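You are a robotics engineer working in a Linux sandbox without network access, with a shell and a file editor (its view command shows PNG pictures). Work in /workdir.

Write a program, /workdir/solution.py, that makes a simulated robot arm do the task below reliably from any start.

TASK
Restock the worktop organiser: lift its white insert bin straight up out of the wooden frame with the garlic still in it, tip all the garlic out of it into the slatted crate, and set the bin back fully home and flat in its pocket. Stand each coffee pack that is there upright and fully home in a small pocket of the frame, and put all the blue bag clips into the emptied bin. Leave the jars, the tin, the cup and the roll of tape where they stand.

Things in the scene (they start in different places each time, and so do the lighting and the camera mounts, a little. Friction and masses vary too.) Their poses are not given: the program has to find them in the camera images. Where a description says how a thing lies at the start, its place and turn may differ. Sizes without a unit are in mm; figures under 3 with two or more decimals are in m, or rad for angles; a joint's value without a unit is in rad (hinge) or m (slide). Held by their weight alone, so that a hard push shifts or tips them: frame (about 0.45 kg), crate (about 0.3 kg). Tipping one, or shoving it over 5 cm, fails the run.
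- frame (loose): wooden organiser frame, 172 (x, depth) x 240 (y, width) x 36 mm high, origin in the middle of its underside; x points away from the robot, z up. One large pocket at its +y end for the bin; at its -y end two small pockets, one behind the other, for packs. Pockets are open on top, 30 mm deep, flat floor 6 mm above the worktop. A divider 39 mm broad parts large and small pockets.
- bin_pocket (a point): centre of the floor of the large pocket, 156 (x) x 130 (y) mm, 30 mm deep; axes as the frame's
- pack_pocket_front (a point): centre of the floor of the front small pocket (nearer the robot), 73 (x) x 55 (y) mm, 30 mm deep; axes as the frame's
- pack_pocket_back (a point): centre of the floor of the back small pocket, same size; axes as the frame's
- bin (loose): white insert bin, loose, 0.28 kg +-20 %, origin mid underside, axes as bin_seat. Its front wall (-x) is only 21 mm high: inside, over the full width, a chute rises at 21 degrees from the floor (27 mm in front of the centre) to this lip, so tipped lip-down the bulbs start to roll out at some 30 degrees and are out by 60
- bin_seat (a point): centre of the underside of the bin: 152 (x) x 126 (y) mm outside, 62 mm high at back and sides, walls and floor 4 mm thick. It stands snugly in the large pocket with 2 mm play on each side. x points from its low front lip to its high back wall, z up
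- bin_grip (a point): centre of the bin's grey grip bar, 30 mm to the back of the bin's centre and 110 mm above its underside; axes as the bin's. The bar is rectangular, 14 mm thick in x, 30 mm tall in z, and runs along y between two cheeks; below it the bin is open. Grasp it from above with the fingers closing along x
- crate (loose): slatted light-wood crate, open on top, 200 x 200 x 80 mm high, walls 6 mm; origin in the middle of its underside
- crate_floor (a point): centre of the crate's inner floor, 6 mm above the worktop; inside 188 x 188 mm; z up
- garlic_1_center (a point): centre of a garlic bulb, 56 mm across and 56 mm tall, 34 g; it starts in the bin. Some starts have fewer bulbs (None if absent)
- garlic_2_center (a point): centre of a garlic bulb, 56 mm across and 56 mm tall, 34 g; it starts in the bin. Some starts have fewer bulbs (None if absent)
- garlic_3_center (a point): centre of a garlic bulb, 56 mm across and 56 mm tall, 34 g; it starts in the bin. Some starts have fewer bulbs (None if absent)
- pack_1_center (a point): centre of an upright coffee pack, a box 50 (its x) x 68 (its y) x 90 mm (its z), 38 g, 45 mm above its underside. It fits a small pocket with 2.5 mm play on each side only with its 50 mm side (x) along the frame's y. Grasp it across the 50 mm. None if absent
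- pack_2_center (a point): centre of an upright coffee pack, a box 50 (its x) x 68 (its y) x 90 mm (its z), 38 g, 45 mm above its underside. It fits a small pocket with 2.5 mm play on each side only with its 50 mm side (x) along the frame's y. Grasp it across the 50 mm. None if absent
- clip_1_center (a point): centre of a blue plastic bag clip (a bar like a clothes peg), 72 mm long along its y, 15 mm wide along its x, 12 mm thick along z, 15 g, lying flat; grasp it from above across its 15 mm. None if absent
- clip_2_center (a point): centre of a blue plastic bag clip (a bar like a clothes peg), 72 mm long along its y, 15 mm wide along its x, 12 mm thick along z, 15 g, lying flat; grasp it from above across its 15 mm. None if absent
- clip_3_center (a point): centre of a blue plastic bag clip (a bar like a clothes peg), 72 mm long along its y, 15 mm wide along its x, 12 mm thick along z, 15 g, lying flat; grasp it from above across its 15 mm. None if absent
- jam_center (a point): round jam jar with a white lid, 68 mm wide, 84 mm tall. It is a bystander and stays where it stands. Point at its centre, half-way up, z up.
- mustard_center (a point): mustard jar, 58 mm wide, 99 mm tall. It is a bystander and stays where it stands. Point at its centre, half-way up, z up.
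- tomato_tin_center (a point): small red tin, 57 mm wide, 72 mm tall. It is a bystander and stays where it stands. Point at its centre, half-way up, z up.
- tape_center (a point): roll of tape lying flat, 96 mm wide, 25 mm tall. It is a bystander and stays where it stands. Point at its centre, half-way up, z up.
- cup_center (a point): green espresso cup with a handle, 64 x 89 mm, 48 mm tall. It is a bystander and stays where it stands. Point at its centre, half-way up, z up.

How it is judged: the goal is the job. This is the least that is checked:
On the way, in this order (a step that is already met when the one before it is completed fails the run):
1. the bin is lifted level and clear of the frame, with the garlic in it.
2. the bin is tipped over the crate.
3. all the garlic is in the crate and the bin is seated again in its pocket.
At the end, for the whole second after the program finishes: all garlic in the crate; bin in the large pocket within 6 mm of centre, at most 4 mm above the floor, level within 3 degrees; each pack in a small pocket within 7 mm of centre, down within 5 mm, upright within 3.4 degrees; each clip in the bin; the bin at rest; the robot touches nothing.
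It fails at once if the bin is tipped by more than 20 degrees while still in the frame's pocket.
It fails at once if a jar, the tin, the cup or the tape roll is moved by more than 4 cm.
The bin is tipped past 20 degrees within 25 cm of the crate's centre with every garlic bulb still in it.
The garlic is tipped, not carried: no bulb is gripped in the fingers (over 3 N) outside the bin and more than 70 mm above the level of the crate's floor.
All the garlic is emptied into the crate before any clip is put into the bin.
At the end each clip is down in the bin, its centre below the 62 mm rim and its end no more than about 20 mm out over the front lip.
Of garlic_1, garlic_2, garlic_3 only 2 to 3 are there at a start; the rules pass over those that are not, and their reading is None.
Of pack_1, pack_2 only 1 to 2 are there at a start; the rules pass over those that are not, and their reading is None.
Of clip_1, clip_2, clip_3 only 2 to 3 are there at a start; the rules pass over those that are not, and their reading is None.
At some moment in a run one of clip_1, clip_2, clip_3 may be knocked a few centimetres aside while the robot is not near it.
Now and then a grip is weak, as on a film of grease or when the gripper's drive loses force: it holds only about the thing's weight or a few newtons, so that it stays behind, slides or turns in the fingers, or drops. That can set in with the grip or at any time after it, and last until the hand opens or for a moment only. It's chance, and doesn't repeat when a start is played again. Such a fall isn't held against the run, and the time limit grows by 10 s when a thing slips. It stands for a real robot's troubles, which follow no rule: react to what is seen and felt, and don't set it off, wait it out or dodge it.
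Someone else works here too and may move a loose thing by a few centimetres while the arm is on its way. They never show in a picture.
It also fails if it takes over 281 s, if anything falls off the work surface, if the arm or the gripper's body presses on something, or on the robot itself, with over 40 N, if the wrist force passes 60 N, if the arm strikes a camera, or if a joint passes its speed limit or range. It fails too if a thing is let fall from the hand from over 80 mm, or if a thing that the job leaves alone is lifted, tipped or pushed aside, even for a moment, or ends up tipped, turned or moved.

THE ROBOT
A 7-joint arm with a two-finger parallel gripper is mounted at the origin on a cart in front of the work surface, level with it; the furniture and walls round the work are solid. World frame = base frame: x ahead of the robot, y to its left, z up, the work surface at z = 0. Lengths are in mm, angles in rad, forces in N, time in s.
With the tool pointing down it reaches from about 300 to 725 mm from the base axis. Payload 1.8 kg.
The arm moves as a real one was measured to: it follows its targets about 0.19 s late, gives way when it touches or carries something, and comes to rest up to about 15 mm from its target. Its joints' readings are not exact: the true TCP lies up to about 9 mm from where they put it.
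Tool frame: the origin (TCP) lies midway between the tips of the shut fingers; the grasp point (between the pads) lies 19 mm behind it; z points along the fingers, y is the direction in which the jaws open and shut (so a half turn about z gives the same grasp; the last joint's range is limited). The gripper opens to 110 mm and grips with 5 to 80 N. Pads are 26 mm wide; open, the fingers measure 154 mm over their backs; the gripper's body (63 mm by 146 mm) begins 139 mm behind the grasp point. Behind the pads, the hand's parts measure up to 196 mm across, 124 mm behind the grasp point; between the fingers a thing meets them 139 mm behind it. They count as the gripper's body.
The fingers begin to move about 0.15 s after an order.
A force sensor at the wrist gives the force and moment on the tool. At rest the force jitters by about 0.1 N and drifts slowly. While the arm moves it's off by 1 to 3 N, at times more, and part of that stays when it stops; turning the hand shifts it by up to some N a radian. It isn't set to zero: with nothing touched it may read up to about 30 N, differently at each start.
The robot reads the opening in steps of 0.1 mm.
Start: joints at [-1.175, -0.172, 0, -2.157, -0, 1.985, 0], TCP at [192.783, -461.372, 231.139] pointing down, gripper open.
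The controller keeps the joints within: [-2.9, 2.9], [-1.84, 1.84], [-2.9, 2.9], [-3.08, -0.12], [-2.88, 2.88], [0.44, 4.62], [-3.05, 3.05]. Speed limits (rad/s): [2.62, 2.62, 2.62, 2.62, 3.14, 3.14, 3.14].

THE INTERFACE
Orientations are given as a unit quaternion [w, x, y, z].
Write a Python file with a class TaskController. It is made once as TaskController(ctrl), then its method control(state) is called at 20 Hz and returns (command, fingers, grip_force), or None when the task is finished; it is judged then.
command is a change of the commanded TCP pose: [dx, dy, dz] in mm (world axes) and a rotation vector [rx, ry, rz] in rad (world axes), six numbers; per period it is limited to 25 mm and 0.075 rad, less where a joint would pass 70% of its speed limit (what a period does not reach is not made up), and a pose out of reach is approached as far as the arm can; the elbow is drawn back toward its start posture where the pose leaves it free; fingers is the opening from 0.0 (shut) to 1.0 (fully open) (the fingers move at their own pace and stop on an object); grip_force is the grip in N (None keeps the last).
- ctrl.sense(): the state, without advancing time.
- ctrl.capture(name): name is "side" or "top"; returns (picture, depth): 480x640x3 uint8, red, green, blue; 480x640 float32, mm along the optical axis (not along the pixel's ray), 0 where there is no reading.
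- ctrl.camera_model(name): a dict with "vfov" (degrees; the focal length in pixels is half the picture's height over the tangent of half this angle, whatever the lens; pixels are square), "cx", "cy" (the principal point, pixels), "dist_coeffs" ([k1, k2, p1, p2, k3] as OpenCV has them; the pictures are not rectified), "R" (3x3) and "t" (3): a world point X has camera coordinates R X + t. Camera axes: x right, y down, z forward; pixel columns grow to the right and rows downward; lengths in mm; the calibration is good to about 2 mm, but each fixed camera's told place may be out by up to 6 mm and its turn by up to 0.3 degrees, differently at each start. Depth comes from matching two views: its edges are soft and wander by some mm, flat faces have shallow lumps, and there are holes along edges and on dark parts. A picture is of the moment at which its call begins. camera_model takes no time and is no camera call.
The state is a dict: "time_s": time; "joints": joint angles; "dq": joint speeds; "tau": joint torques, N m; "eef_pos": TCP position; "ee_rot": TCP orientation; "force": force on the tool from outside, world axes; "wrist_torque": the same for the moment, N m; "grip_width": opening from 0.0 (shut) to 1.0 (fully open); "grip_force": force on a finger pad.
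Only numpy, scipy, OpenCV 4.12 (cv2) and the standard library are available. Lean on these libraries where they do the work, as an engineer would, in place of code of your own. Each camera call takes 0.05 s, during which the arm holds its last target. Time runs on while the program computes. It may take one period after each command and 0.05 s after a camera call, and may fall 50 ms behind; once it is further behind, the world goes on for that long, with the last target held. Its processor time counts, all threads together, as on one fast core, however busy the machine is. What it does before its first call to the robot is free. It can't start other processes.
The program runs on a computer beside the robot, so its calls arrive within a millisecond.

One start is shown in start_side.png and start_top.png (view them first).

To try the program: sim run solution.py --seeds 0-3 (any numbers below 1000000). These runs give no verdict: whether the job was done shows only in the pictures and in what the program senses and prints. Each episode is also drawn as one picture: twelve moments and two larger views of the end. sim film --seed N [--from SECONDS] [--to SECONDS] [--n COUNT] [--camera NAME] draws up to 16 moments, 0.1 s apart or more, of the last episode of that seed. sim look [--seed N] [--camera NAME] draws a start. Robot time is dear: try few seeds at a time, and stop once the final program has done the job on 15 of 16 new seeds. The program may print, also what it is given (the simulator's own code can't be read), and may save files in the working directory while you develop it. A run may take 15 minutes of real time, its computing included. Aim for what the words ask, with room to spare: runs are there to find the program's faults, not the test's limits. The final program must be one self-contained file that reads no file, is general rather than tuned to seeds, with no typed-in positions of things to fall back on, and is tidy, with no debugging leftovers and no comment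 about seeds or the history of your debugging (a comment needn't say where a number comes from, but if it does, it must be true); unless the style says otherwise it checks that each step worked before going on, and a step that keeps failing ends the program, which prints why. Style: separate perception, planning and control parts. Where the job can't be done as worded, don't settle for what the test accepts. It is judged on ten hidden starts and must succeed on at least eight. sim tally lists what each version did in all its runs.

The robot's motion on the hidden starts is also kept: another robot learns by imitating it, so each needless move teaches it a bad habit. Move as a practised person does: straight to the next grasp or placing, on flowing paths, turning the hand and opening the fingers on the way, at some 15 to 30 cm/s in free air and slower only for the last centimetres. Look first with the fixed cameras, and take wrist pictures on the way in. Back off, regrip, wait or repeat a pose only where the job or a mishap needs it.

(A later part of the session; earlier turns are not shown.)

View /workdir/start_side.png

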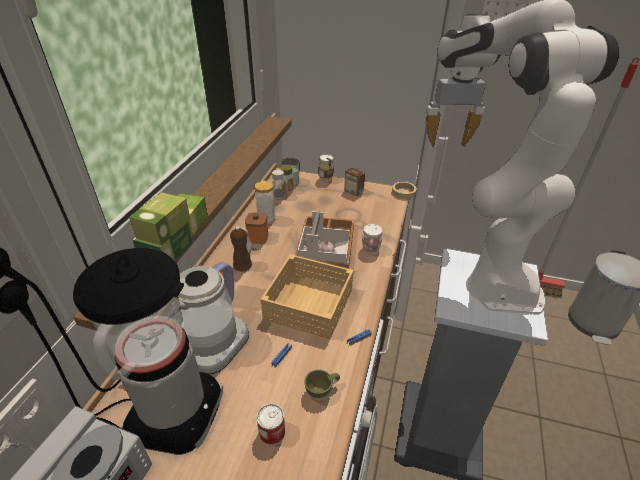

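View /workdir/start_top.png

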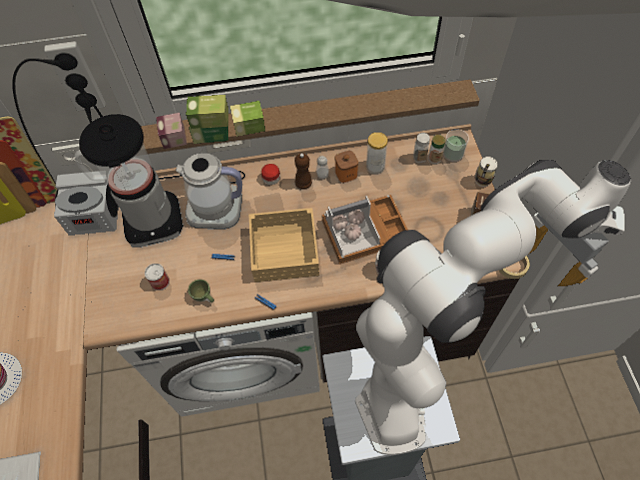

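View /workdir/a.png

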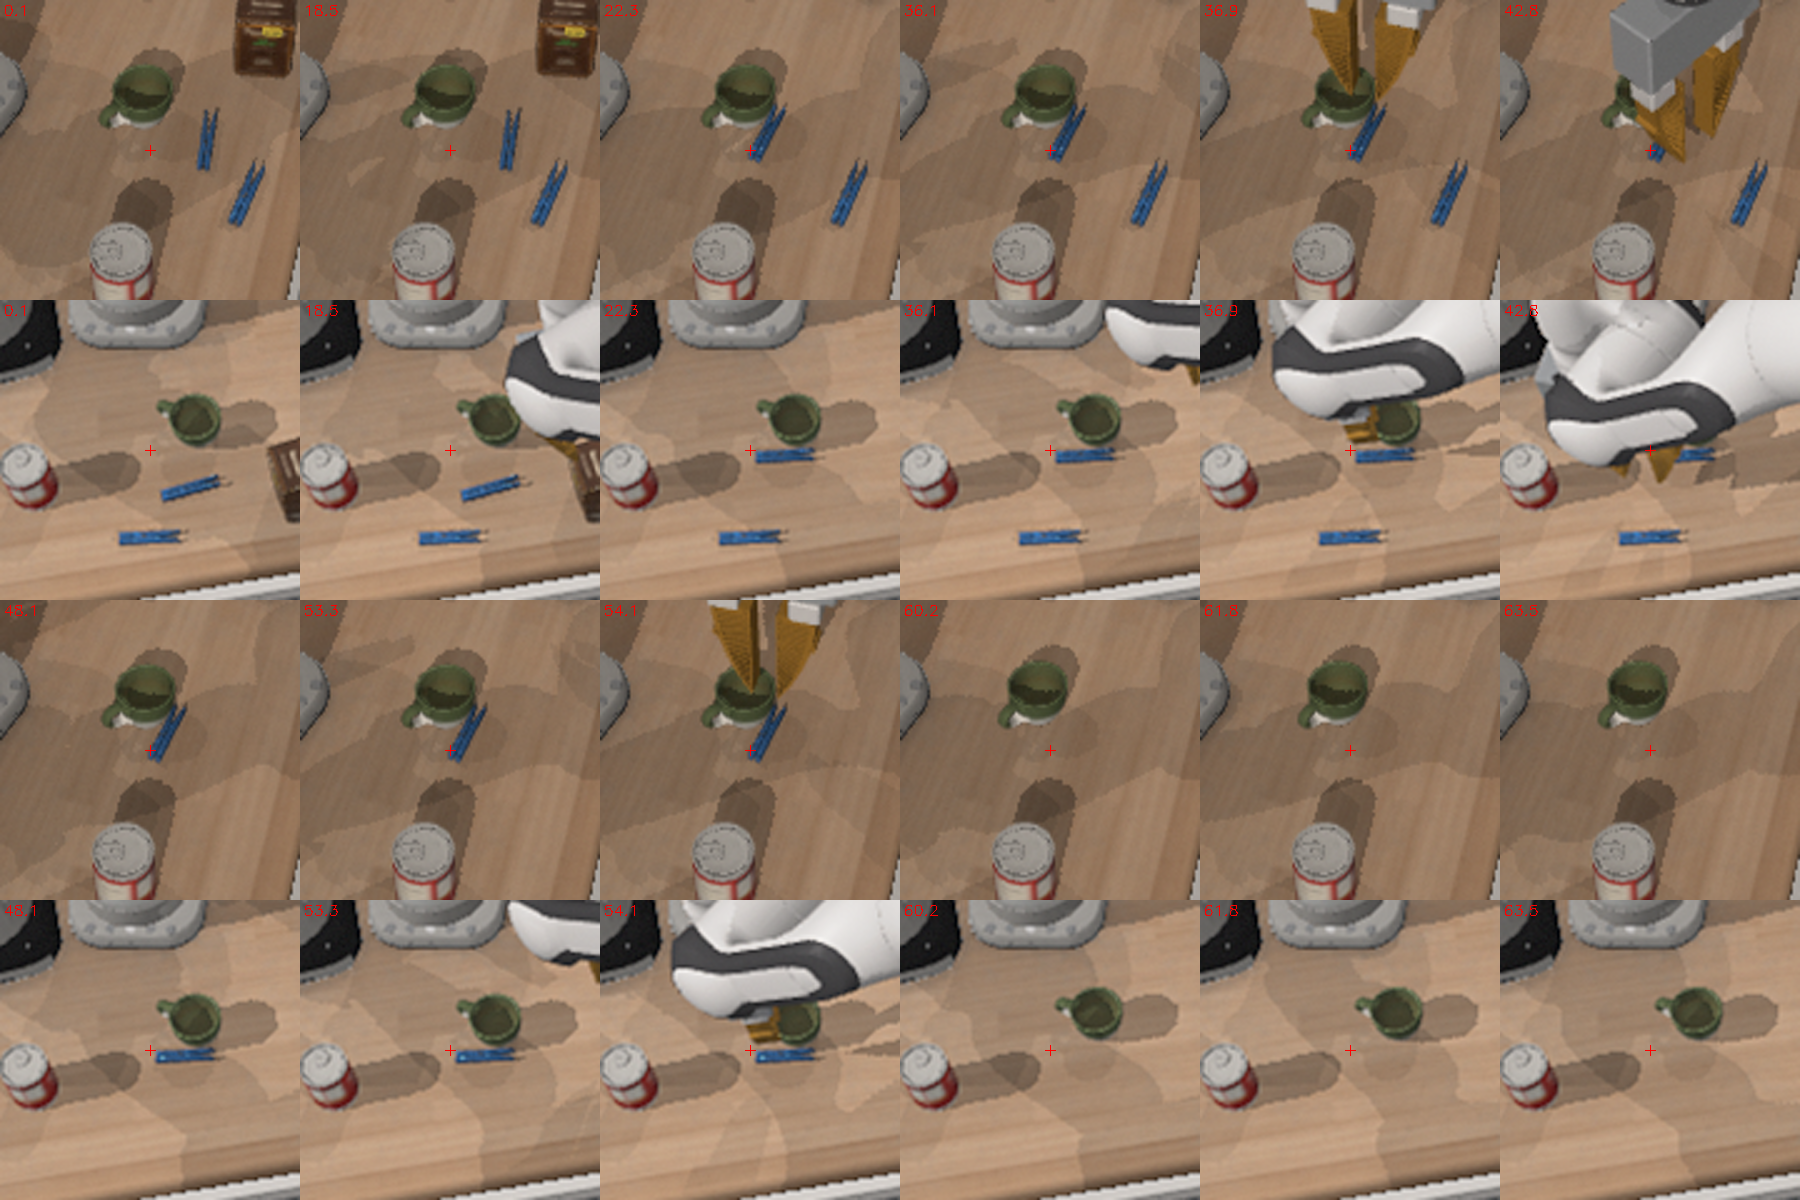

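```bash
cd /workdir && ls src; cat src/4_*.py
```

```bash
cd /workdir && cat src/5_*.py; cat ed.py dev.py
```

```bash
cd /workdir && cat src/3_*.py | sed -n '/^class Thing/,$p'
```

```text
1_geometry.py
2_vision.py
3_scene.py
4_planning.py
5_control.py
6_task.py
# =============================================================================
# Planning
# =============================================================================

HEADROOM, SIDE_ROOM = 30.0, 15.0  # in transit
AMPLE_ROOM, LEAST_ROOM = 9.0, 2.0  # round the fingers at a grasp
DEPTH_BLUR = 4.0  # by which depth pictures understate a rim
HALF_TURN = make_pose(yaw=np.pi)
ACROSS_X = make_pose(yaw=np.pi / 2, roll=np.pi)
Grasp = namedtuple("Grasp", "on_thing width opening squeeze clearance", defaults=[np.inf])


def to_coordinates(pose):
    """Position and Euler angles, the yaw on the branch that the last joint can reach."""
    yaw, pitch, roll = Rotation.from_matrix(pose[:3, :3]).as_euler("ZYX")
    azimuth = np.arctan2(pose[1, 3], pose[0, 3])
    return np.r_[pose[:3, 3], azimuth + wrap(yaw - azimuth), pitch, roll % (2 * np.pi)]


def from_coordinates(coordinates):
    return make_pose(coordinates[:3], *coordinates[3:])


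def turning_cost(hand, goal):
    """How far the wrist must turn, with a penalty near the end of its range."""
    yaw = to_coordinates(goal)[3]
    return abs(yaw - to_coordinates(hand)[3]) + 10 * (abs(yaw - np.arctan2(goal[1, 3], goal[0, 3])) > 2.5)


def room_round(shape, pose, points):
    """How far the points stay from the shape, leaving out the nearest two as noise."""
    local = apply(inverse(pose), points)
    near = np.all((local > shape.corners.min(0) - 50) & (local < shape.corners.max(0) + 50), axis=1)
    return np.partition(np.r_[shape.nearest_faces(local[near])[0], 50, 50, 50], 2)[2]


def wrist_room(scene, hand):
    return room_round(WRIST, hand, scene.tall_fixtures)


def handier(scene, hand, goal):
    """The goal or its half turn, whichever the wrist reaches more easily and has room for."""
    return min((goal, goal @ HALF_TURN),
               key=lambda pose: turning_cost(hand, pose) + np.clip(AMPLE_ROOM - wrist_room(scene, pose), 0, 12) / 2)


def route(scene, start, goal, body):
    """Waypoints of the lowest arch from above the start to above the goal that the body (tool axes) clears."""
    heights = scene.heights(SIDE_ROOM)
    stations = np.linspace(to_coordinates(start), to_coordinates(goal), 50)
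    for i, station in enumerate(stations):
        points = apply(from_coordinates(station), body)
        lift = (heights[cells_of(points)] + HEADROOM - points[:, 2]).max()
        station[2] += lift if 0 < i < len(stations) - 1 else max(lift, 0)
    profile = np.r_[np.c_[np.arange(len(stations)), stations[:, 2]], [(0, -1e3), (len(stations) - 1, -1e3)]]
    crests = np.sort(ConvexHull(profile).vertices)[:-2]
    stations[:, 2] = np.interp(np.arange(len(stations)), crests, stations[crests, 2])
    return [from_coordinates(station) for station in stations]


def roomiest_grasp(scene, thing, options):
    """The first of the grasps that leaves the hand ample room, else the best trade of room against lean."""
    known = np.vstack([apply(t.pose, t.shape.points) for t in scene.things() + scene.clips if t is not thing])
    obstacles = [(points[np.linalg.norm((points - thing.pose[:3, 3]) * (1, 1, 0.5), axis=1) < 120], blur)
                 for points, blur in ((known, 0), (scene.fixtures[::2] + DEPTH_BLUR * UP, DEPTH_BLUR))]
    grasps = []
    for option in options:
        hand = thing.pose @ option.on_thing
        fingers = [room_round(hand_shape(gap), hand, points) - blur
                   for gap in (option.opening, option.width) for points, blur in obstacles]
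        clearance = min(*fingers, wrist_room(scene, handier(scene, hand, hand)))
        grasps.append(option._replace(clearance=min(clearance, AMPLE_ROOM)))
        if clearance > AMPLE_ROOM:
            break
    return max(grasps, key=lambda grasp: grasp.clearance + 15 * tilt_of(grasp.on_thing))


def clip_grasp(scene, clip):
    """Across the clip; near one end, or with the hand leaning away, if something stands close by."""
    return roomiest_grasp(scene, clip, [
        Grasp(make_pose((0, along, 10 * abs(pitch) - 3), 0, pitch) @ ACROSS_X, CLIP_WIDTH, opening, 20)
        for pitch in (0, 0.2, -0.2, 0.4, -0.4) for along in (0, -14, 14, -27, 27, -38, 38)
        for opening in ((26,) if pitch else (40, 26))])


def pack_grasp(scene, pack):
    """Across the pack's width; off-centre or less deep if something stands close by."""
    return roomiest_grasp(scene, pack, [
        Grasp(make_pose((0, along, height)) @ ACROSS_X, PACK_WIDTH, opening, 25)
        for height in (15, 26) for along in (0, -10, 10) for opening in (74, 62)])


def needs_righting(scene, pack):
    """Whether the pack has fallen over, or stands too close to something to be gripped across its width."""
    return tilt_of(pack.pose) > 0.4 or pack_grasp(scene, pack).clearance < LEAST_ROOM


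def free_spot(scene, thing):
    """A roomy place on the worktop for the thing, near it and well within reach."""
    room = CELL * ndimage.distance_transform_edt(scene.bare_cells(0, [thing]).reshape(GRID)).ravel()
    handy = (CELL_CENTRES[:, 0] > 350) & (np.abs(np.linalg.norm(CELL_CENTRES, axis=1) - 530) < 90) & (room > 55)
    if not handy.any():
        raise Failure("there is no free place on the worktop")
    spots = CELL_CENTRES[handy]
    return spots[(np.linalg.norm(spots - thing.pose[:3, 3], axis=1) - 15 * np.minimum(room[handy], 80)).argmin()]


def slanting_grasp(width, lean, depth=8, gap=22):
    """Across a pack's width or length, with the hand leaning away from the pack's own upright."""
    on_pack = make_pose(12 * np.cos(lean) * UP, np.pi / 2 * (width == PACK_LENGTH), 0, lean) @ make_pose(-depth * UP)
    return Grasp(on_pack @ ACROSS_X, width, width + gap, 40)


def righting_plan(scene, pack, hand, joints):
    """A grasp on a fallen or hemmed-in pack, and the hand's pose that then stands it upright on a free spot.

    If no grasp allows that, the pack is first laid down there in such a way that one does.
    """
    heights, spot = scene.heights(SIDE_ROOM, [pack]), free_spot(scene, pack)

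    def suits_the_arm(pose):
        return wrist_room(scene, pose) > 40 and within_reach(pose, joints)

    def is_open(pose):
        body = apply(pose, hand_shape(FULL_OPENING).points)
        return np.all(body[:, 2] > heights[cells_of(body)]) and suits_the_arm(pose)

    leans = sorted((0, 0.25, 0.5, 0.8, 1), key=lambda lean: abs(lean - tilt_of(pack.pose) / 2)) + [1.57, 1.2, 2, 2.4]
    for lean, width, sign in product(leans, (PACK_WIDTH, PACK_LENGTH), (1, -1)):
        grasp = roomiest_grasp(scene, pack, [slanting_grasp(width, sign * lean, *fit) for fit in ((8, 22), (-8, 10))])
        holding = handier(scene, hand, pack.pose @ grasp.on_thing)
        lowest = apply(holding, hand_shape(grasp.opening).corners)[:, 2].min()
        if holding[2, 2] > -0.6 or grasp.clearance < 0 or lowest < 2 or not suits_the_arm(holding):
            continue
        rest = np.eye(4) if lean <= 1 else ACROSS_X @ inverse(slanting_grasp(width, sign * np.pi / 2).on_thing)
        rest = raised(rest, -2 - apply(rest, PACK.corners)[:, 2].min())
        on_pack = inverse(pack.pose) @ holding
        places = [make_pose(spot, yaw) @ rest for yaw in np.arange(0, 2 * np.pi, 0.4)]
        for place in sorted(places, key=lambda pose: turning_cost(holding, pose @ on_pack)):
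            goal, next_hold = place @ on_pack, place @ slanting_grasp(width, sign * 0.8).on_thing
            if is_open(goal) and (lean <= 1 or is_open(handier(scene, goal, next_hold))):
                return grasp, goal
    raise Failure("a pack lies so that the fingers cannot get at it")


def centred_between_pads(in_hand, grasp):
    """A thing's pose in tool axes once the closing pads have centred and squared it."""
    across = (in_hand @ grasp.on_thing)[:3, 1]
    squared = displaced(np.eye(4), np.r_[0, 0, 0, np.cross(across, (0, np.sign(across[1]), 0))]) @ in_hand
    squared[1, 3] -= (squared @ grasp.on_thing)[1, 3]
    return squared


def pouring_frame(scene):
    """The crate's pose, turned so that x points sideways, away from the organiser.

    Tipping the lip towards the robot would fold the arm into itself, so the bin is turned a quarter first.
    """
    away = np.copysign(np.pi / 2, scene.crate.pose[1, 3] - scene.frame.pose[1, 3])
    return make_pose(scene.crate.pose[:3, 3], away + wrap(yaw_of(scene.crate.pose) - away, np.pi / 2))


def tipped_bin(scene, degrees):
    """The bin's pose at a stage of pouring.

    The lip dips into the crate so that the bulbs hardly fall, then draws back and up to leave them room.
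    """
    stages = 0, 15, 30, 42, 54, 66
    x = np.interp(degrees, stages, (-45, -35, -8, 5, 14, 22))
    z = np.interp(degrees, stages, (CRATE_HEIGHT + HEADROOM + 2, 68, 42, 36, 46, 66))
    return pouring_frame(scene) @ make_pose((x, 0, z), 0, -np.radians(degrees)) @ make_pose(-BIN_TOE)


def bin_grasp(scene, insert):
    """The grip on the bar from which the wrist can make the turn to the crate."""
    options = [make_pose(BIN_BAR - 22 * UP, yaw, 0, np.pi) for yaw in (-np.pi / 2, np.pi / 2)]
    on_bin = max(options, key=lambda option: (tipped_bin(scene, 0) @ option)[0, 0])
    if tilt_of(insert.pose) > 1.25 or wrist_room(scene, insert.pose @ on_bin) < 0:
        raise Failure("the bin has fallen so that its bar cannot be gripped")
    return Grasp(on_bin, BAR_THICKNESS, 44, 60)


def clip_berth(scene, number, forward):
    """Where a clip is let go: side by side with the others, lengthwise in the bin, its end short of the bar."""
    return scene.bin.pose @ make_pose((-25 - forward, (-17, 17, 0)[number % 3], 24), np.pi / 2)


def crowds_the_bar(scene, hand):
    return apply(inverse(scene.bin.pose), hand[:3, 3])[0] > -10


def free_pack_seat(scene):
    taken = [scene.pocket_of(pack) for pack in scene.packs]
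    return next(seat for index, seat in enumerate(PACK_SEATS) if index not in taken)


def next_to_stow(scene, hand):
    """The nearest pack, else the nearest clip; what is hemmed in or half hidden waits for the rest to go."""
    def rank(thing):
        grasp = pack_grasp(scene, thing) if thing.shape is PACK else clip_grasp(scene, thing)
        hemmed_in = grasp.clearance < LEAST_ROOM and tilt_of(thing.pose) < 0.1
        half_hidden = thing.shape is CLIP and thing.match < 0.6
        return hemmed_in or half_hidden, thing.shape is CLIP, np.linalg.norm((thing.pose - hand)[:3, 3])

    return min([pack for pack in scene.packs if scene.pocket_of(pack) is None] + scene.clips, key=rank, default=None)


def side_away_from(thing):
    return -1 if thing.pose[1, 3] > 100 else 1


def way_aside(scene, hand, side):
    """Stages of a high swing to the left (side 1) or right (side -1), which clears the top camera's view."""
    start, end = np.arctan2(hand[1, 3], hand[0, 3]), 0.85 if side > 0 else -0.62
    for azimuth in np.linspace(start, end, 2 + int(abs(end - start) / 0.3))[1:]:
        position = apply(make_pose(yaw=azimuth), (650, 0, 200))
        hand = handier(scene, hand, make_pose(position, to_coordinates(hand)[3], 0, np.pi))
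        yield hand
```

```text
# =============================================================================
# Control
# =============================================================================

PERIOD = 0.05
TURN_SPEED = 1.0
FLANGE_TO_TCP = 241.3


class Trajectory:
    """A sum of straight strokes whose speed ramps overlap, so that corners are rounded."""
    RAMP = 0.6

    def __init__(self, pose):
        self.time = 0.0
        self.restart(pose)

    def restart(self, pose):
        self.origin = self.goal = to_coordinates(pose)
        self.strokes, self.end = [], self.time

    def _add(self, start, pose, speed, turn_speed):
        change = to_coordinates(pose) - self.goal
        duration = max(np.linalg.norm(change[:3]) / speed, np.linalg.norm(change[3:]) / turn_speed, 1e-3)
        self.strokes.append((start, duration, change))
        self.goal = self.goal + change
        self.end = max(self.end, start + duration)

    def append(self, pose, speed, turn_speed=TURN_SPEED):
        """Go on to the pose after the strokes so far."""
        self._add(max(self.end, self.time), pose, speed, turn_speed)

    def amend(self, pose):
        """Bend the path, starting now, so that it ends at the pose."""
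        self._add(self.time, pose, 150, TURN_SPEED)

    def brake(self):
        """End the path where it is now."""
        self.restart(self.pose(0))

    def remaining(self):
        """Time until the last stroke begins to brake."""
        return self.end - self.time

    def _ramped(self, time):
        share = min(max(time / self.RAMP, 0), 1)
        return self.RAMP * share ** 3 * (1 - share / 2) + max(time - self.RAMP, 0)

    def pose(self, ahead):
        time = self.time + ahead
        while self.strokes and sum(self.strokes[0][:2]) < self.time - 3 * self.RAMP:
            self.origin = self.origin + self.strokes.pop(0)[2]
        return from_coordinates(self.origin + sum(
            change * (self._ramped(time - start) - self._ramped(time - start - duration)) / duration
            for start, duration, change in self.strokes))


class Arm:
    """Makes the calibrated TCP follow a trajectory in spite of the arm's softness and joint friction."""
    LAG = 0.19
    EASY_RATES = [0.7, 0.7, 0.7, 0.8, 0.9, 0.9]
    # Fitted to logged motion, in N, m and rad.
    JOINT_STIFFNESS = np.diag([40, 30, 50, 25, 35, 25, 10.0])
    FLANGE_STIFFNESS = np.diag([400.0] * 3 + [15.0] * 3)
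    FRICTION_BIAS = np.array([0.08, -0.60, 0.37, -0.27, 0.0, -0.11, 0.0])
    FRICTION = np.array([0.50, 1.12, 0.74, 0.86, 0.88, 0.77, 0.37])

    def __init__(self, state, calibration):
        self.calibration = calibration
        self.commanded = kinematics(state["joints"])[0]
        self.path = Trajectory(calibration.hand_pose(state["joints"]))
        self.lean = -self.FRICTION_BIAS / self.FRICTION
        self.integral, self.reading_error = np.zeros(6), twist_between(self.commanded, self.path.pose(0))
        self.opening, self.squeeze, self.load = FULL_OPENING, 40.0, 0.0
        self.pressing = self.picture_due = False
        self.wrenches = deque(maxlen=20)
        self.clock = state["time_s"]
        self.sense(state)

    def sense(self, state):
        self.joints, self.speeds = np.array(state["joints"]), np.array(state["dq"])
        self.pose, self.jacobian, _ = kinematics(self.joints + self.calibration.joint_errors)
        self.width, self.pad_force = state["grip_width"] * FULL_OPENING, state["grip_force"]
        self.wrenches.append(np.r_[state["force"], state["wrist_torque"]])

    def wrench(self, samples):
        return np.median(list(self.wrenches)[-samples:], axis=0)

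    @property
    def goal(self):
        return from_coordinates(self.path.goal)

    def distance_to(self, pose):
        return np.linalg.norm((self.pose - pose)[:3, 3])

    def contact_point(self, before, level):
        """Where the push that has come on since the wrench was `before` acts on a level plane; None if too faint."""
        force, moment = np.split(self.wrench(4) - before, 2)
        if force[2] < 1.5:
            return None
        on_line = apply(self.pose, -FLANGE_TO_TCP * UP) + np.cross(force, 1e3 * moment) / (force @ force)
        return on_line + force * (level - on_line[2]) / force[2]

    def halt(self):
        """Give up the path and hold the present pose."""
        self.path.restart(self.pose)

    def nudge(self, shift):
        """Make a small level step from where the hand is, overcoming the joints' friction at once."""
        twist = np.r_[shift, 0, 0, 0, 0]
        self.lean += np.linalg.pinv(self.jacobian) @ twist / 0.001
        goal = self.goal
        goal[:2, 3] = self.pose[:2, 3] + shift
        self.path.restart(goal)

    def _friction_offset(self, advance, error, dt):
        """The offset of the target that brings each joint to the verge of moving the way it should."""
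        to_joints = np.linalg.pinv(self.jacobian)
        behind = np.clip(to_joints @ error / 0.004, -1, 1)
        elbow_swing = dt * (self.speeds - to_joints @ self.jacobian @ self.speeds)
        self.lean += np.clip((to_joints @ advance + elbow_swing) / 0.004 + 6 * dt * behind, -0.7, 0.7)
        self.lean = np.clip(self.lean, -0.9, 0.9)
        at_tcp = self.jacobian * np.repeat([1e-3, 1], 3)[:, None]
        at_flange = at_tcp.copy()
        at_flange[:3] -= np.cross(at_tcp[3:].T, 1e-3 * FLANGE_TO_TCP * self.pose[:3, 2]).T
        stiffness = self.JOINT_STIFFNESS + at_flange.T @ self.FLANGE_STIFFNESS @ at_flange
        torque = self.FRICTION_BIAS + self.FRICTION * self.lean + at_tcp[2] * self.load
        return self.jacobian @ np.linalg.solve(stiffness, torque)

    def _inertia_offset(self):
        """The offset of the target that accelerates the arm's mass along the path."""
        early, middle, late = (self.path.pose(ahead)[:3, 3] for ahead in (-0.2, -0.1, 0))
        return np.r_[0.7 * (early - 2 * middle + late), 0, 0, 0]

    def _tempo(self):
        """The share of the path's speed at which no joint but the last has to race."""
        rates = np.linalg.pinv(self.jacobian) @ twist_between(self.path.pose(0), self.path.pose(0.1)) / 0.1
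        return 1 / max(1, np.abs(rates[:6] / self.EASY_RATES).max())

    def command(self, now):
        """This period's output to the robot."""
        dt, self.clock = min(max(now - self.clock, PERIOD), 2 * PERIOD), now
        expected = self.path.pose(PERIOD - self.LAG)
        self.path.time += dt * self._tempo()
        # A target is held for a second period while a picture is taken, so it is aimed further ahead.
        reference = self.path.pose(self.picture_due * PERIOD / 2)
        advance = twist_between(self.path.pose(-dt), reference)
        error = twist_between(self.pose, expected) * (1, 1, not self.pressing, 1, 1, 1)
        limit = np.repeat([3, 0.012], 3)
        pace = np.abs(twist_between(expected, reference) / limit).max()
        bounded = np.clip(error, -limit, limit)
        self.integral += dt * (0.7 * bounded / (1 + (pace / 4) ** 2) - 0.3 * self.integral)
        self.integral = np.clip(self.integral, -2 * limit, 2 * limit)
        # What the robot did not reach of a command is not made up, so a large lasting error is added again.
        lost = error - np.clip(error, -2 * limit, 2 * limit)
        self.commanded = displaced(self.commanded, -1.5 * dt * lost / (1 + pace ** 2))
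        self.reading_error += 0.3 * (self.jacobian @ self.calibration.joint_errors - self.reading_error)
        offset = self._friction_offset(advance, error, dt) + self.integral - self.reading_error
        offset += self._inertia_offset()
        step = twist_between(self.commanded, displaced(reference, offset))
        step /= max(1, np.linalg.norm(step[:3]) / 24.5, np.linalg.norm(step[3:]) / 0.073,
                    np.abs(np.linalg.pinv(self.jacobian) @ step).max() / 0.085)
        self.commanded = displaced(self.commanded, step)
        return step, self.opening / FULL_OPENING, self.squeeze


import glob
def F(n): return glob.glob(f'/workdir/src/{n}_*')[0]
def sub(n,a,b):
    s=open(F(n)).read();assert a in s,(n,a);open(F(n),'w').write(s.replace(a,b))
def between(n,a,b,new):
    s=open(F(n)).read();i=s.index(a);j=s.index(b,i) if b else len(s);open(F(n),'w').write(s[:i]+new+s[j:])
import pickle,glob,time
for f in sorted(glob.glob('/workdir/src/*.py')): exec(compile(open(f).read(),f,'exec'))
np.set_printoptions(precision=2,suppress=True,linewidth=200)
def overlay(view,items,centre,r=55,s=8):
    (u,v),=view.camera.project(np.array([centre],float))[0].astype(int)
    u=min(max(u,r),640-r);v=min(max(v,r),480-r)
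    im=cv2.resize(np.clip(view.colour[v-r:v+r,u-r:u+r,::-1]*1.15,0,255).astype(np.uint8),None,fx=s,fy=s,interpolation=cv2.INTER_CUBIC)
    for shape,pose in items:
        k=~shape.hides(shape.points,apply(inverse(pose),view.camera.eye),-.2)
        for p in view.camera.project(apply(pose,shape.points[k]))[0]:
            cv2.circle(im,tuple(((p-[u-r,v-r]+.5)*s-.5).round().astype(int).tolist()),2 if s>5 else 1,(0,255,0),-1)
    return im
def mosaic(t,n,name):
    t=list(t)
    while len(t)%n: t.append(t[0]*0)
    cv2.imwrite(name,np.vstack([np.hstack(t[i:i+n]) for i in range(0,len(t),n)]))
class Run:
    def __init__(s,key):
        s.__dict__.update(pickle.load(open(f'/workdir/data/r{key}.pkl','rb')))
        s.shots=sum((pickle.load(open(f'/workdir/data/r{key}_{i}.sh','rb')) for i in range(0,s.n,20)),[])
        s.cams=[Camera(n,i,s.m[n]) for i,n in enumerate(('side','top'))];s.cal=Calibration(s.cams)
        s.times=[s.shots[l[0]][1]['time_s'] for l in s.looks]
    def scene(s,k):
        n,err,th=s.looks[k];s.cal.errors=err.copy()
        for c in s.cams:c.correct(err[7*c.index:][:7])
        sc=Scene(s.cal);sc.views=[View(s.cams[nm=='top'],*im,st['joints'],st['grip_width']*110) for nm,st,im in s.shots[n:n+2]]
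        T=[]
        for nm,p,ih,m in th:
            t=Thing(globals()[nm],p);t.in_hand=ih;t.match=m;T.append(t)
        sc.frame,sc.bin,sc.crate=T[:3];sc.packs=[t for t in T if t.shape is PACK];sc.clips=[t for t in T if t.shape is CLIP]
        return sc
```

```text
class Thing:
    """A shape with its latest pose; in the hand, its pose in tool axes as well."""
    DRIFT = np.diag(np.square([0.15] * 3 + [0.001] * 3))

    def __init__(self, shape, pose, match=0.0):
        self.shape, self.pose, self.match = shape, pose, match
        self.in_hand = None
        self.covariance = 400 * self.DRIFT

    def disturbed(self):
        self.covariance = self.covariance + 40 * self.DRIFT

    def blend(self, fit):
        """Average a fit with the earlier ones, unless it shows that the thing has moved."""
        surprise = twist_between(self.pose, fit.pose)
        covariance = self.covariance + self.DRIFT
        weight = np.linalg.inv(covariance + fit.covariance)
        if surprise @ weight @ surprise > 20:
            self.pose, self.covariance = fit.pose, 4 * fit.covariance
        else:
            self.pose = displaced(self.pose, covariance @ weight @ surprise)
            self.covariance = covariance - covariance @ weight @ covariance


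class Scene:
    """What is known of the worktop, kept up to date from pairs of views."""
    NEARBY = twist_grid((16, 9), (16, 9), FIXED, FIXED, FIXED, (0.08, 7))
    SHOVED = twist_grid((48, 25), (48, 25), FIXED, FIXED, FIXED, (0.12, 7))
    PACK_SHOVED = twist_grid((48, 25), (48, 25), FIXED, FIXED, FIXED, (0.2, 5))
    TUMBLED = twist_grid((7, 5), (7, 5), (7, 5), (0.1, 5), (0.1, 5), (0.1, 5))
    SLIPPED = twist_grid(FIXED, (30, 17), (30, 17), (0.36, 19), FIXED, FIXED)
    GRIP_FREEDOM = np.array([0.25, 1.5, 1.5, 0.015, 0.003, 0.002])
    HAND_FREEDOM = [0.4] * 3 + [0.001] * 3

    def __init__(self, calibration):
        self.calibration = calibration
        self.frame = self.bin = self.crate = None
        self.packs, self.clips, self.views = [], [], []
        self.bin_is_home, self.clip_in_hand = True, False
        self.unseen = np.ones(len(CELL_CENTRES), bool)
        self.fixtures = self.tall_fixtures = np.zeros((0, 3))

    def things(self):
        return [thing for thing in (self.frame, self.bin, self.crate, *self.packs) if thing]

    def pose_in(self, view, thing):
        return thing.pose if thing.in_hand is None else self.calibration.hand_pose(view.joints) @ thing.in_hand

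    def sights(self, *targets):
        """Each view with the known things that may hide the targets in it."""
        return [(view, [(view.hand_shape, self.calibration.hand_pose(view.joints))]
                 + [(t.shape, self.pose_in(view, t)) for t in self.things() if t not in targets])
                for view in self.views]

    def taken(self, thing):
        """Note that the hand has gripped the thing."""
        if thing is self.bin:
            self.bin_is_home = False
            self.frame.disturbed()
        elif thing.shape is CLIP:
            self.clips.remove(thing)
            self.clip_in_hand = True

    def let_go(self, thing, pose):
        thing.pose, thing.in_hand, self.clip_in_hand = pose, None, False
        thing.disturbed()
        self._note_if_bin_is_home()

    def _note_if_bin_is_home(self):
        offset = twist_between(self.frame.pose @ BIN_POCKET, self.bin.pose)
        self.bin_is_home = bool(np.all(np.abs(offset) < (6, 6, 4, 0.04, 0.04, 0.06)))

    def survey(self, views):
        """Find everything from scratch."""
        self.views = views
        self._calibrate_on_worktop()
        points, _ = merged_cloud(views, 15, 140)
        bands = [(18, 48), (50, 80), (100, 140)]
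        guesses = outline_matches(points, ORGANISER.points, np.arange(-0.9, 0.91, 0.1), bands)
        self.frame = Thing(FRAME, self._acquire("organiser", ORGANISER, guesses))
        self.bin = Thing(BIN, self.frame.pose @ BIN_POCKET)
        guesses = outline_matches(points, CRATE.points, np.arange(-0.8, 0.8, 0.1), [(50, 90)])
        self.crate = Thing(CRATE, self._acquire("crate", CRATE, guesses))
        self._calibrate_on_hand(views[0], twist_grid((12, 9), (12, 9), (12, 9), FIXED, FIXED, FIXED))
        self.add_new_packs()
        self.update(views)
        points, _ = merged_cloud(views, 16, 200)
        points = points[self._unexplained(points, 16)]
        crowded = cKDTree(points).query(points, k=5, distance_upper_bound=11)[0][:, -1] < 11
        self.fixtures = points[crowded]
        tall = np.r_[AREA_LOW + (40, -40), 120], np.r_[AREA_HIGH + 100, 560]
        self.tall_fixtures = np.vstack([view.cloud(*tall)[0][::8] for view in views])
        self.tall_fixtures = self.tall_fixtures[self._unexplained(self.tall_fixtures, 25)]

    def update(self, views):
        """Follow every known thing in a new pair of views."""
        self.views = views
        for view in views:
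            self._calibrate_on_hand(view)
        for view, slack in zip(views, (30, 250)):
            self.unseen[self.unseen] = ~view.unblocked(CELL_CENTRES[self.unseen] + 8 * UP, slack)
        stowed, was = [pack for pack in self.packs if self.pocket_of(pack) is not None], self.frame.pose
        self._follow(self.frame, self.SHOVED, stowed + [self.bin] * self.bin_is_home)
        for pack in stowed:
            pack.pose = self.frame.pose @ inverse(was) @ pack.pose
        self._follow(self.crate, self.SHOVED)
        if self.bin_is_home:
            play = [0.3, 0.3, 1e-3, 1e-6, 1e-6, 0.002]
            self.bin.pose = refine_pose(self.sights(self.bin), BIN, self.frame.pose @ BIN_POCKET, play).pose
        elif self.bin.in_hand is None:
            self._follow(self.bin, self.SHOVED)
        for pack in self.packs:
            if pack.in_hand is None and pack not in stowed:
                self._follow(pack, self.PACK_SHOVED)
        for thing in self.things():
            if thing.in_hand is not None:
                self._follow_in_hand(thing)
        self._find_clips()
        if self.frame.match > 0.6:
            rows = [EdgeScan(v, FRAME, self.frame.pose, screens, 2).rows() for v, screens in self.sights(self.frame)]
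            # A standing thing shows the same errors in every picture, so a repeated look counts for little.
            self.calibration.absorb([r._replace(weights=r.weights / 8) for r in rows], self.frame.pose, ON_WORKTOP)

    def _calibrate_on_worktop(self):
        for view in self.views:
            points, _ = view.cloud(np.r_[AREA_LOW + 60, -25], np.r_[AREA_HIGH - 60, 25])
            points = points[np.abs(points[:, 2] - np.median(points[:, 2])) < 8][::15]
            self.calibration.absorb([plane_rows(view.camera, points, UP, points[:, 2], 0.6)], np.eye(4), [1e-6] * 6)

    def _calibrate_on_hand(self, view, search=None):
        pose = seen_at = self.calibration.hand_pose(view.joints)
        screens = [(t.shape, self.pose_in(view, t)) for t in self.things()]
        if search is not None:
            seen_at, _ = search_pose([(view, screens)], view.hand_shape, pose, search)
        edges = EdgeScan(view, view.hand_shape, seen_at, screens, 2.5).rows()
        edges = edges._replace(residuals=edges.residuals + edges.gradients @ (seen_at - pose)[:3, 3])
        side = np.sign(apply(inverse(pose), view.camera.eye)[0])
        face = apply(pose, (24.5 * side, 0, -192))
        points, _ = view.cloud(face - 70, face + 70)
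        local = (points - face) @ pose[:3, :3]
        on_face = np.all(np.abs(local) < (14, 55, 22), axis=1)
        depths = plane_rows(view.camera, points[on_face], side * pose[:3, 0], side * local[on_face, 0], 2.0)
        self.calibration.absorb([edges, depths], pose, self.HAND_FREEDOM, view.joints)

    def _acquire(self, name, shape, guesses):
        """The pose of a large thing, after fitting it in each view alone to bring the cameras to agree."""
        fits = [(sight, best_fit([sight], shape, guesses, self.NEARBY)) for sight in self.sights()]
        fits = [(sight, fit) for sight, fit in fits if fit.matched > max(30, 0.4 * fit.visible)]
        if not fits:
            raise Failure(f"the {name} was not found")
        pose, row_sets = max((fit for _, fit in fits), key=lambda fit: fit.matched).pose, []
        for (view, screens), fit in fits:
            rows = EdgeScan(view, shape, fit.pose, screens, 2).rows()
            shift = twist_jacobian(rows.points, rows.gradients, pose[:3, 3]) @ twist_between(pose, fit.pose)
            row_sets.append(rows._replace(residuals=rows.residuals + shift))
        self.calibration.absorb(row_sets, pose, ON_WORKTOP)
        return best_fit(self.sights(), shape, [pose], self.NEARBY).pose

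    def _follow(self, thing, wide_search, riders=()):
        """Refit a standing thing; if it no longer fits as it did, look for it further round."""
        sights, upright = self.sights(thing), tilt_of(thing.pose) < 0.01
        fit = refine_pose(sights, thing.shape, thing.pose, (ON_WORKTOP if upright else ANY_WAY) / 4)
        if upright and fit.matched < max(0.6, 0.88 * thing.match) * fit.visible:
            sights = self.sights(thing, *riders)
            guess = best_fit(sights, ORGANISER if self.bin in riders else thing.shape, [thing.pose], wide_search).pose
            carried = [(rider.shape, guess @ inverse(thing.pose) @ rider.pose) for rider in riders]
            moved = refine_pose([(view, screens + carried) for view, screens in sights], thing.shape, guess, ON_WORKTOP)
            if moved.matched > 1.15 * fit.matched + 8:
                fit = moved
        thing.match = fit.matched / (fit.visible + 5)
        if fit.matched >= max(25, 0.4 * fit.visible):
            thing.blend(fit)

    def _follow_in_hand(self, thing):
        """Refit a thing held by its x faces, which can slide and turn between the pads."""
        hand = self.calibration.hand_pose(self.views[-1].joints)
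        sights = []
        for view, screens in self.sights(thing):
            travel = hand @ inverse(self.calibration.hand_pose(view.joints))
            sights.append((view.moved(travel), [(shape, travel @ pose) for shape, pose in screens]))
        thing.pose = hand @ thing.in_hand
        if abs(thing.in_hand[1, 0]) < 0.9:
            return
        fit = refine_pose(sights, thing.shape, thing.pose, self.GRIP_FREEDOM)
        if fit.matched < 0.62 * fit.visible:
            slipped = best_fit(sights, thing.shape, [fit.pose], self.SLIPPED, 2 * self.GRIP_FREEDOM)
            if slipped.matched > 1.15 * fit.matched + 8:
                fit = slipped
        # The bin's place in the hand is known better from its pocket than from a view, unless it has slid.
        doubt = 0 if thing.shape is PACK else 3 if tilt_of(thing.pose) < 0.3 else 10
        change = apply(fit.pose, thing.shape.corners) - apply(thing.pose, thing.shape.corners)
        if fit.matched >= 25 and np.linalg.norm(change, axis=1).mean() > doubt:
            thing.pose, thing.in_hand = fit.pose, inverse(hand) @ fit.pose

    def _unexplained(self, points, margin, without=()):
        """Which points belong to none of the known things."""
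        free = np.ones(len(points), bool)
        for thing in set(self.things()) - set(without):
            local, corners = apply(inverse(thing.pose), points), thing.shape.corners
            free &= np.any((local < corners.min(0) - margin) | (local > corners.max(0) + margin), axis=1)
        return free

    def pocket_of(self, pack):
        """The index of the small pocket in which the pack stands upright and fully home, or None."""
        for index, seat in enumerate(PACK_SEATS):
            offset = apply(inverse(self.frame.pose @ seat), pack.pose[:3, 3])
            if pack.in_hand is None and np.all(np.abs(offset) < (7, 7, 5)) and tilt_of(pack.pose) < 0.06:
                return index
        return None

    def strays(self, without=()):
        """Measured points above the worktop that nothing known accounts for, and their colours."""
        points, hsv = merged_cloud(self.views, 14, 200)
        stray = cKDTree(self.fixtures).query(points, distance_upper_bound=12)[0] > 12
        points, hsv = points[stray], hsv[stray]
        for shape, pose in self.sights(*without)[0][1]:
            stray = shape.distance(pose, points) > 10
            points, hsv = points[stray], hsv[stray]
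        return points, hsv

    def find_fallen(self, thing):
        """Find a dropped bin or pack, however it lies. Returns whether that succeeded."""
        points, _ = self.strays([thing])
        points = points[np.linalg.norm((points - thing.pose[:3, 3])[:, :2], axis=1) < 300]
        groups = clusters(points, 40)
        if not groups:
            return False
        points = points[max(groups, key=len) if thing.shape is PACK else np.concatenate(groups)]
        points = points[::len(points) // 250 + 1]
        if thing.shape is PACK:
            turns = [make_pose((0, 0, 0), yaw, pitch, roll) for yaw in np.arange(0, np.pi, 0.4)
                     for pitch, roll in ((0, 0), (1.57, 0), (0, 1.57), (0.8, 0), (-0.8, 0), (0, 0.8), (0, -0.8))]
        else:
            heading = np.arctan2(-thing.pose[0, 1], thing.pose[1, 1])
            turns = [make_pose((0, 0, 0), heading + yaw, pitch, roll) for yaw in (-1.2, -0.6, 0, 0.6, 1.2)
                     for pitch in (-1.4, -0.9, -0.45, 0, 0.5) for roll in (-0.5, 0, 0.5)]
        starts = [make_pose(points.mean(0)) @ turn @ make_pose(-thing.shape.points.mean(0)) for turn in turns]
        aligned = sorted((align_to_cloud(thing.shape, start, points) for start in starts),
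                         key=lambda pose: -share_on(thing.shape, pose, points))
        sights = self.sights(thing)
        fits = [best_fit(sights, thing.shape, [pose], self.TUMBLED, ANY_WAY) for pose in aligned[:10]]
        fits += [refine_pose(sights, thing.shape, self.frame.pose @ seat, ON_WORKTOP / 8)
                 for seat in (PACK_SEATS if thing.shape is PACK else [BIN_POCKET])]
        fit = max(fits, key=lambda fit: fit.matched / (fit.visible + 10) + share_on(thing.shape, fit.pose, points)
                  - self._cuts_into_something(thing.shape, fit.pose))
        if fit.matched < max(30, 0.5 * fit.visible):
            return False
        thing.pose, thing.match = self._top_up(fit.pose) if thing.shape is PACK else fit.pose, 0.0
        if tilt_of(thing.pose) < (0.1 if thing.shape is PACK else 0.04):
            thing.pose = make_pose(thing.pose[:3, 3], yaw_of(thing.pose))
        self._note_if_bin_is_home()
        return True

    def _cuts_into_something(self, shape, pose):
        in_frame = shape.distance(pose, apply(self.frame.pose, FRAME.points)) < -5
        return in_frame.sum() > 2 or apply(pose, shape.corners)[:, 2].min() < -7

    def is_in_plain_sight(self, thing):
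        """Whether the top camera has a clear view of the thing."""
        return self.views[1].unblocked(apply(thing.pose, thing.shape.points), 150).mean() > 0.6

    def _top_up(self, pose):
        """A pack's pose with z towards its top: upwards, or if it lies, towards its more colourful end."""
        flipped = pose[2, 2] < 0
        if abs(pose[2, 2]) < 0.7:
            points, hsv = merged_cloud(self.views, 10, 200)
            local = apply(inverse(pose), points)
            ends = [np.all(np.abs(local - (0, 0, z)) < (28, 37, 12), axis=1) for z in (-32, 32)]
            flipped = np.diff([hsv[end, 1].sum() / (end.sum() + 1) for end in ends])[0] < 0
        return pose @ make_pose(roll=np.pi * flipped)

    def still_fits(self, thing):
        """Whether the latest views agree with the thing's pose, as far as they show it."""
        fit = refine_pose(self.sights(thing), thing.shape, thing.pose, ANY_WAY / 5)
        return (fit.visible < 50 or fit.matched > 0.3 * fit.visible) and self._points_above(thing) < 50

    def _points_above(self, thing):
        """How many points just above the thing belong to nothing known, as when it stands on its pocket's rim."""
        corners, count = apply(thing.pose, thing.shape.corners), 0
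        low, high = corners.min(0), corners.max(0)
        for view, screens in self.sights():
            points, _ = view.cloud(np.r_[low[:2], high[2] + 12], high + 45 * UP)
            count += np.all([shape.distance(pose, points) > 12 for shape, pose in screens], axis=0).sum()
        return count

    def add_new_packs(self):
        """Add upright packs that are not known yet: brown tops at a pack's height, with a pack's outline."""
        points, hsv = merged_cloud(self.views, PACK_HEIGHT - 16, PACK_HEIGHT + 12)
        brown = ((hsv[:, 0] < 19) | (hsv[:, 0] > 170)) & (hsv[:, 1] > 55) & (hsv[:, 2] < 175)
        points = points[brown & self._unexplained(points, 12)]
        for group in clusters(points, 45):
            centre = np.r_[np.median(points[group, :2], axis=0), PACK_HEIGHT / 2]
            if np.linalg.norm(centre[:2]) < REACH and len(self.packs) < len(PACK_SEATS):
                guesses = [make_pose(centre, yaw) for yaw in np.arange(0, np.pi, 0.2)]
                fit = best_fit(self.sights(), PACK, guesses, self.NEARBY)
                if fit.matched > max(25, 0.55 * fit.visible):
                    self.packs.append(Thing(PACK, fit.pose))
                    self.fixtures = self.fixtures[PACK.distance(fit.pose, self.fixtures) > 16]

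    def _blue_points(self, view):
        """The blue pixels outside the bin and the hand: their rows, columns and measured places."""
        rows, columns = np.nonzero(is_blue(view.hsv))
        camera = view.camera
        points = apply(camera.pose, camera.rays[rows, columns] * view.smooth_depth[rows, columns, None]
                       * camera.depth_scale)
        keep = np.all((points > np.r_[AREA_LOW, -25]) & (points < np.r_[AREA_HIGH, 110]), axis=1)
        keep &= np.any(np.abs(apply(inverse(self.bin.pose), points) - (-5, 0, 25)) > (82, 64, 45), axis=1)
        if self.clip_in_hand:
            keep &= np.linalg.norm(points - self.calibration.hand_pose(view.joints)[:3, 3], axis=1) > 70
        return rows[keep], columns[keep], points[keep]

    def _find_clips(self):
        """Replace the list of loose clips by those seen, keeping those whose place is hidden."""
        found = []
        for view in self.views:
            rows, columns, points = self._blue_points(view)
            for group in clusters(view.camera.onto_level(rows, columns, 6), 14):
                height = np.median(points[group, 2]) - 3
                height = height if height > 20 else 6.0
                flat = view.camera.onto_level(rows[group], columns[group], height)[:, :2]
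                for centre, direction, length in bars(flat):
                    if np.linalg.norm(centre) < (FULL_STRETCH if length > 50 and height < 20 else REACH):
                        pose = make_pose((*centre, height), np.arctan2(-direction[0], direction[1]))
                        found.append(Thing(CLIP, pose, min(length / 65, 1)))
        for old in self.clips:
            spine = apply(old.pose, [(0, y, 6) for y in (-30, -15, 0, 15, 30)])
            exposed = max(self._in_plain_sight(sight, spine).sum() for sight in self.sights())
            glimpsed = any(self._same_clip(old, clip) and clip.match < 0.8 for clip in found)
            if exposed < 3 or glimpsed:
                old.match = min(old.match, 0.85)
                found.append(old)
        self.clips = []
        for clip in sorted(found, key=lambda clip: -clip.match):
            same = next((other for other in self.clips if self._same_clip(other, clip)), None)
            if same is None:
                self.clips.append(clip)
            elif clip.match == 1:
                turn = wrap(yaw_of(clip.pose) - yaw_of(same.pose), np.pi)
                same.pose = displaced(same.pose, np.r_[(clip.pose - same.pose)[:3, 3], 0, 0, turn] / 2)

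    @staticmethod
    def _same_clip(clip, part):
        across, along, _ = np.abs(apply(inverse(clip.pose), part.pose[:3, 3]))
        turn = abs(wrap(yaw_of(part.pose) - yaw_of(clip.pose), np.pi))
        return across < 11 and along < 75 - 35 * clip.match and (turn < 0.3 or part.match < 0.7)

    @staticmethod
    def _in_plain_sight(sight, points):
        view, screens = sight
        hidden = [shape.hides(apply(inverse(pose), points), apply(inverse(pose), view.camera.eye), 2)
                  for shape, pose in screens]
        return view.unblocked(points, 35) & ~np.any(hidden, axis=0)

    def shows_a_whole_clip(self, near=None):
        """Whether a loose clip is in full view; if a thing is given, in its neighbourhood."""
        return any(clip.match > 0.9 and (near is None or np.linalg.norm((clip.pose - near.pose)[:2, 3]) < 220)
                   for clip in self.clips)

    def garlic_in_bin(self):
        """Whether either view shows a bulb's worth of garlic skin inside the bin."""
        low, high = (-70, -54, 22), (68, 54, 75)
        one_bulb = 600  # square mm
        for view in self.views:
            pose = self.pose_in(view, self.bin)
            corners = apply(pose, box(*zip(low, high)))
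            points, hsv = view.cloud(corners.min(0), corners.max(0))
            local = apply(inverse(pose), points)
            count = (is_pink(hsv) & np.all((local > low) & (local < high), axis=1)).sum()
            if count * (view.camera.project(corners)[1].mean() / view.camera.focal) ** 2 > one_bulb:
                return True
        return False

    def spilt_garlic(self):
        """The centres of the bulbs that lie outside both the crate and the bin."""
        points, hsv = self.strays()
        outside = np.abs(apply(inverse(self.crate.pose), points)[:, :2]).max(1) > 105
        outside &= np.any(np.abs(apply(inverse(self.bin.pose), points)[:, :2]) > (80, 65), axis=1)
        points = points[outside & is_pink(hsv) & (points[:, 2] > 25) & (points[:, 2] < 95)]
        return [points[group].mean(0) for group in clusters(points, 70)]

    def could_hide_a_clip(self):
        """Whether the arm has always covered some clip-sized patch that the side camera cannot see."""
        reachable = np.linalg.norm(CELL_CENTRES, axis=1) < REACH - 50
        patch = np.uint8(self.unseen & self.bare_cells(10) & reachable).reshape(GRID)
        clip = np.pad(np.ones((13, 3), np.uint8), ((0, 0), (5, 5)))
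        return any(cv2.erode(patch, ndimage.rotate(clip, degrees, order=0, reshape=False), borderValue=0).any()
                   for degrees in range(0, 180, 20))

    def bare_cells(self, margin, without=()):
        """Which cells show bare worktop for the margin all round."""
        return (self.heights(margin, without) == 0).ravel() & self._unexplained(CELL_CENTRES + UP, margin, without)

    def heights(self, margin, without=()):
        """The height of whatever stands within the margin of each cell."""
        standing = [t for t in self.things() + self.clips if t.in_hand is None and t not in without]
        points = np.vstack([self.fixtures] + [apply(t.pose, t.shape.points) for t in standing])
        return cv2.dilate(height_map(points), disc(margin))
```

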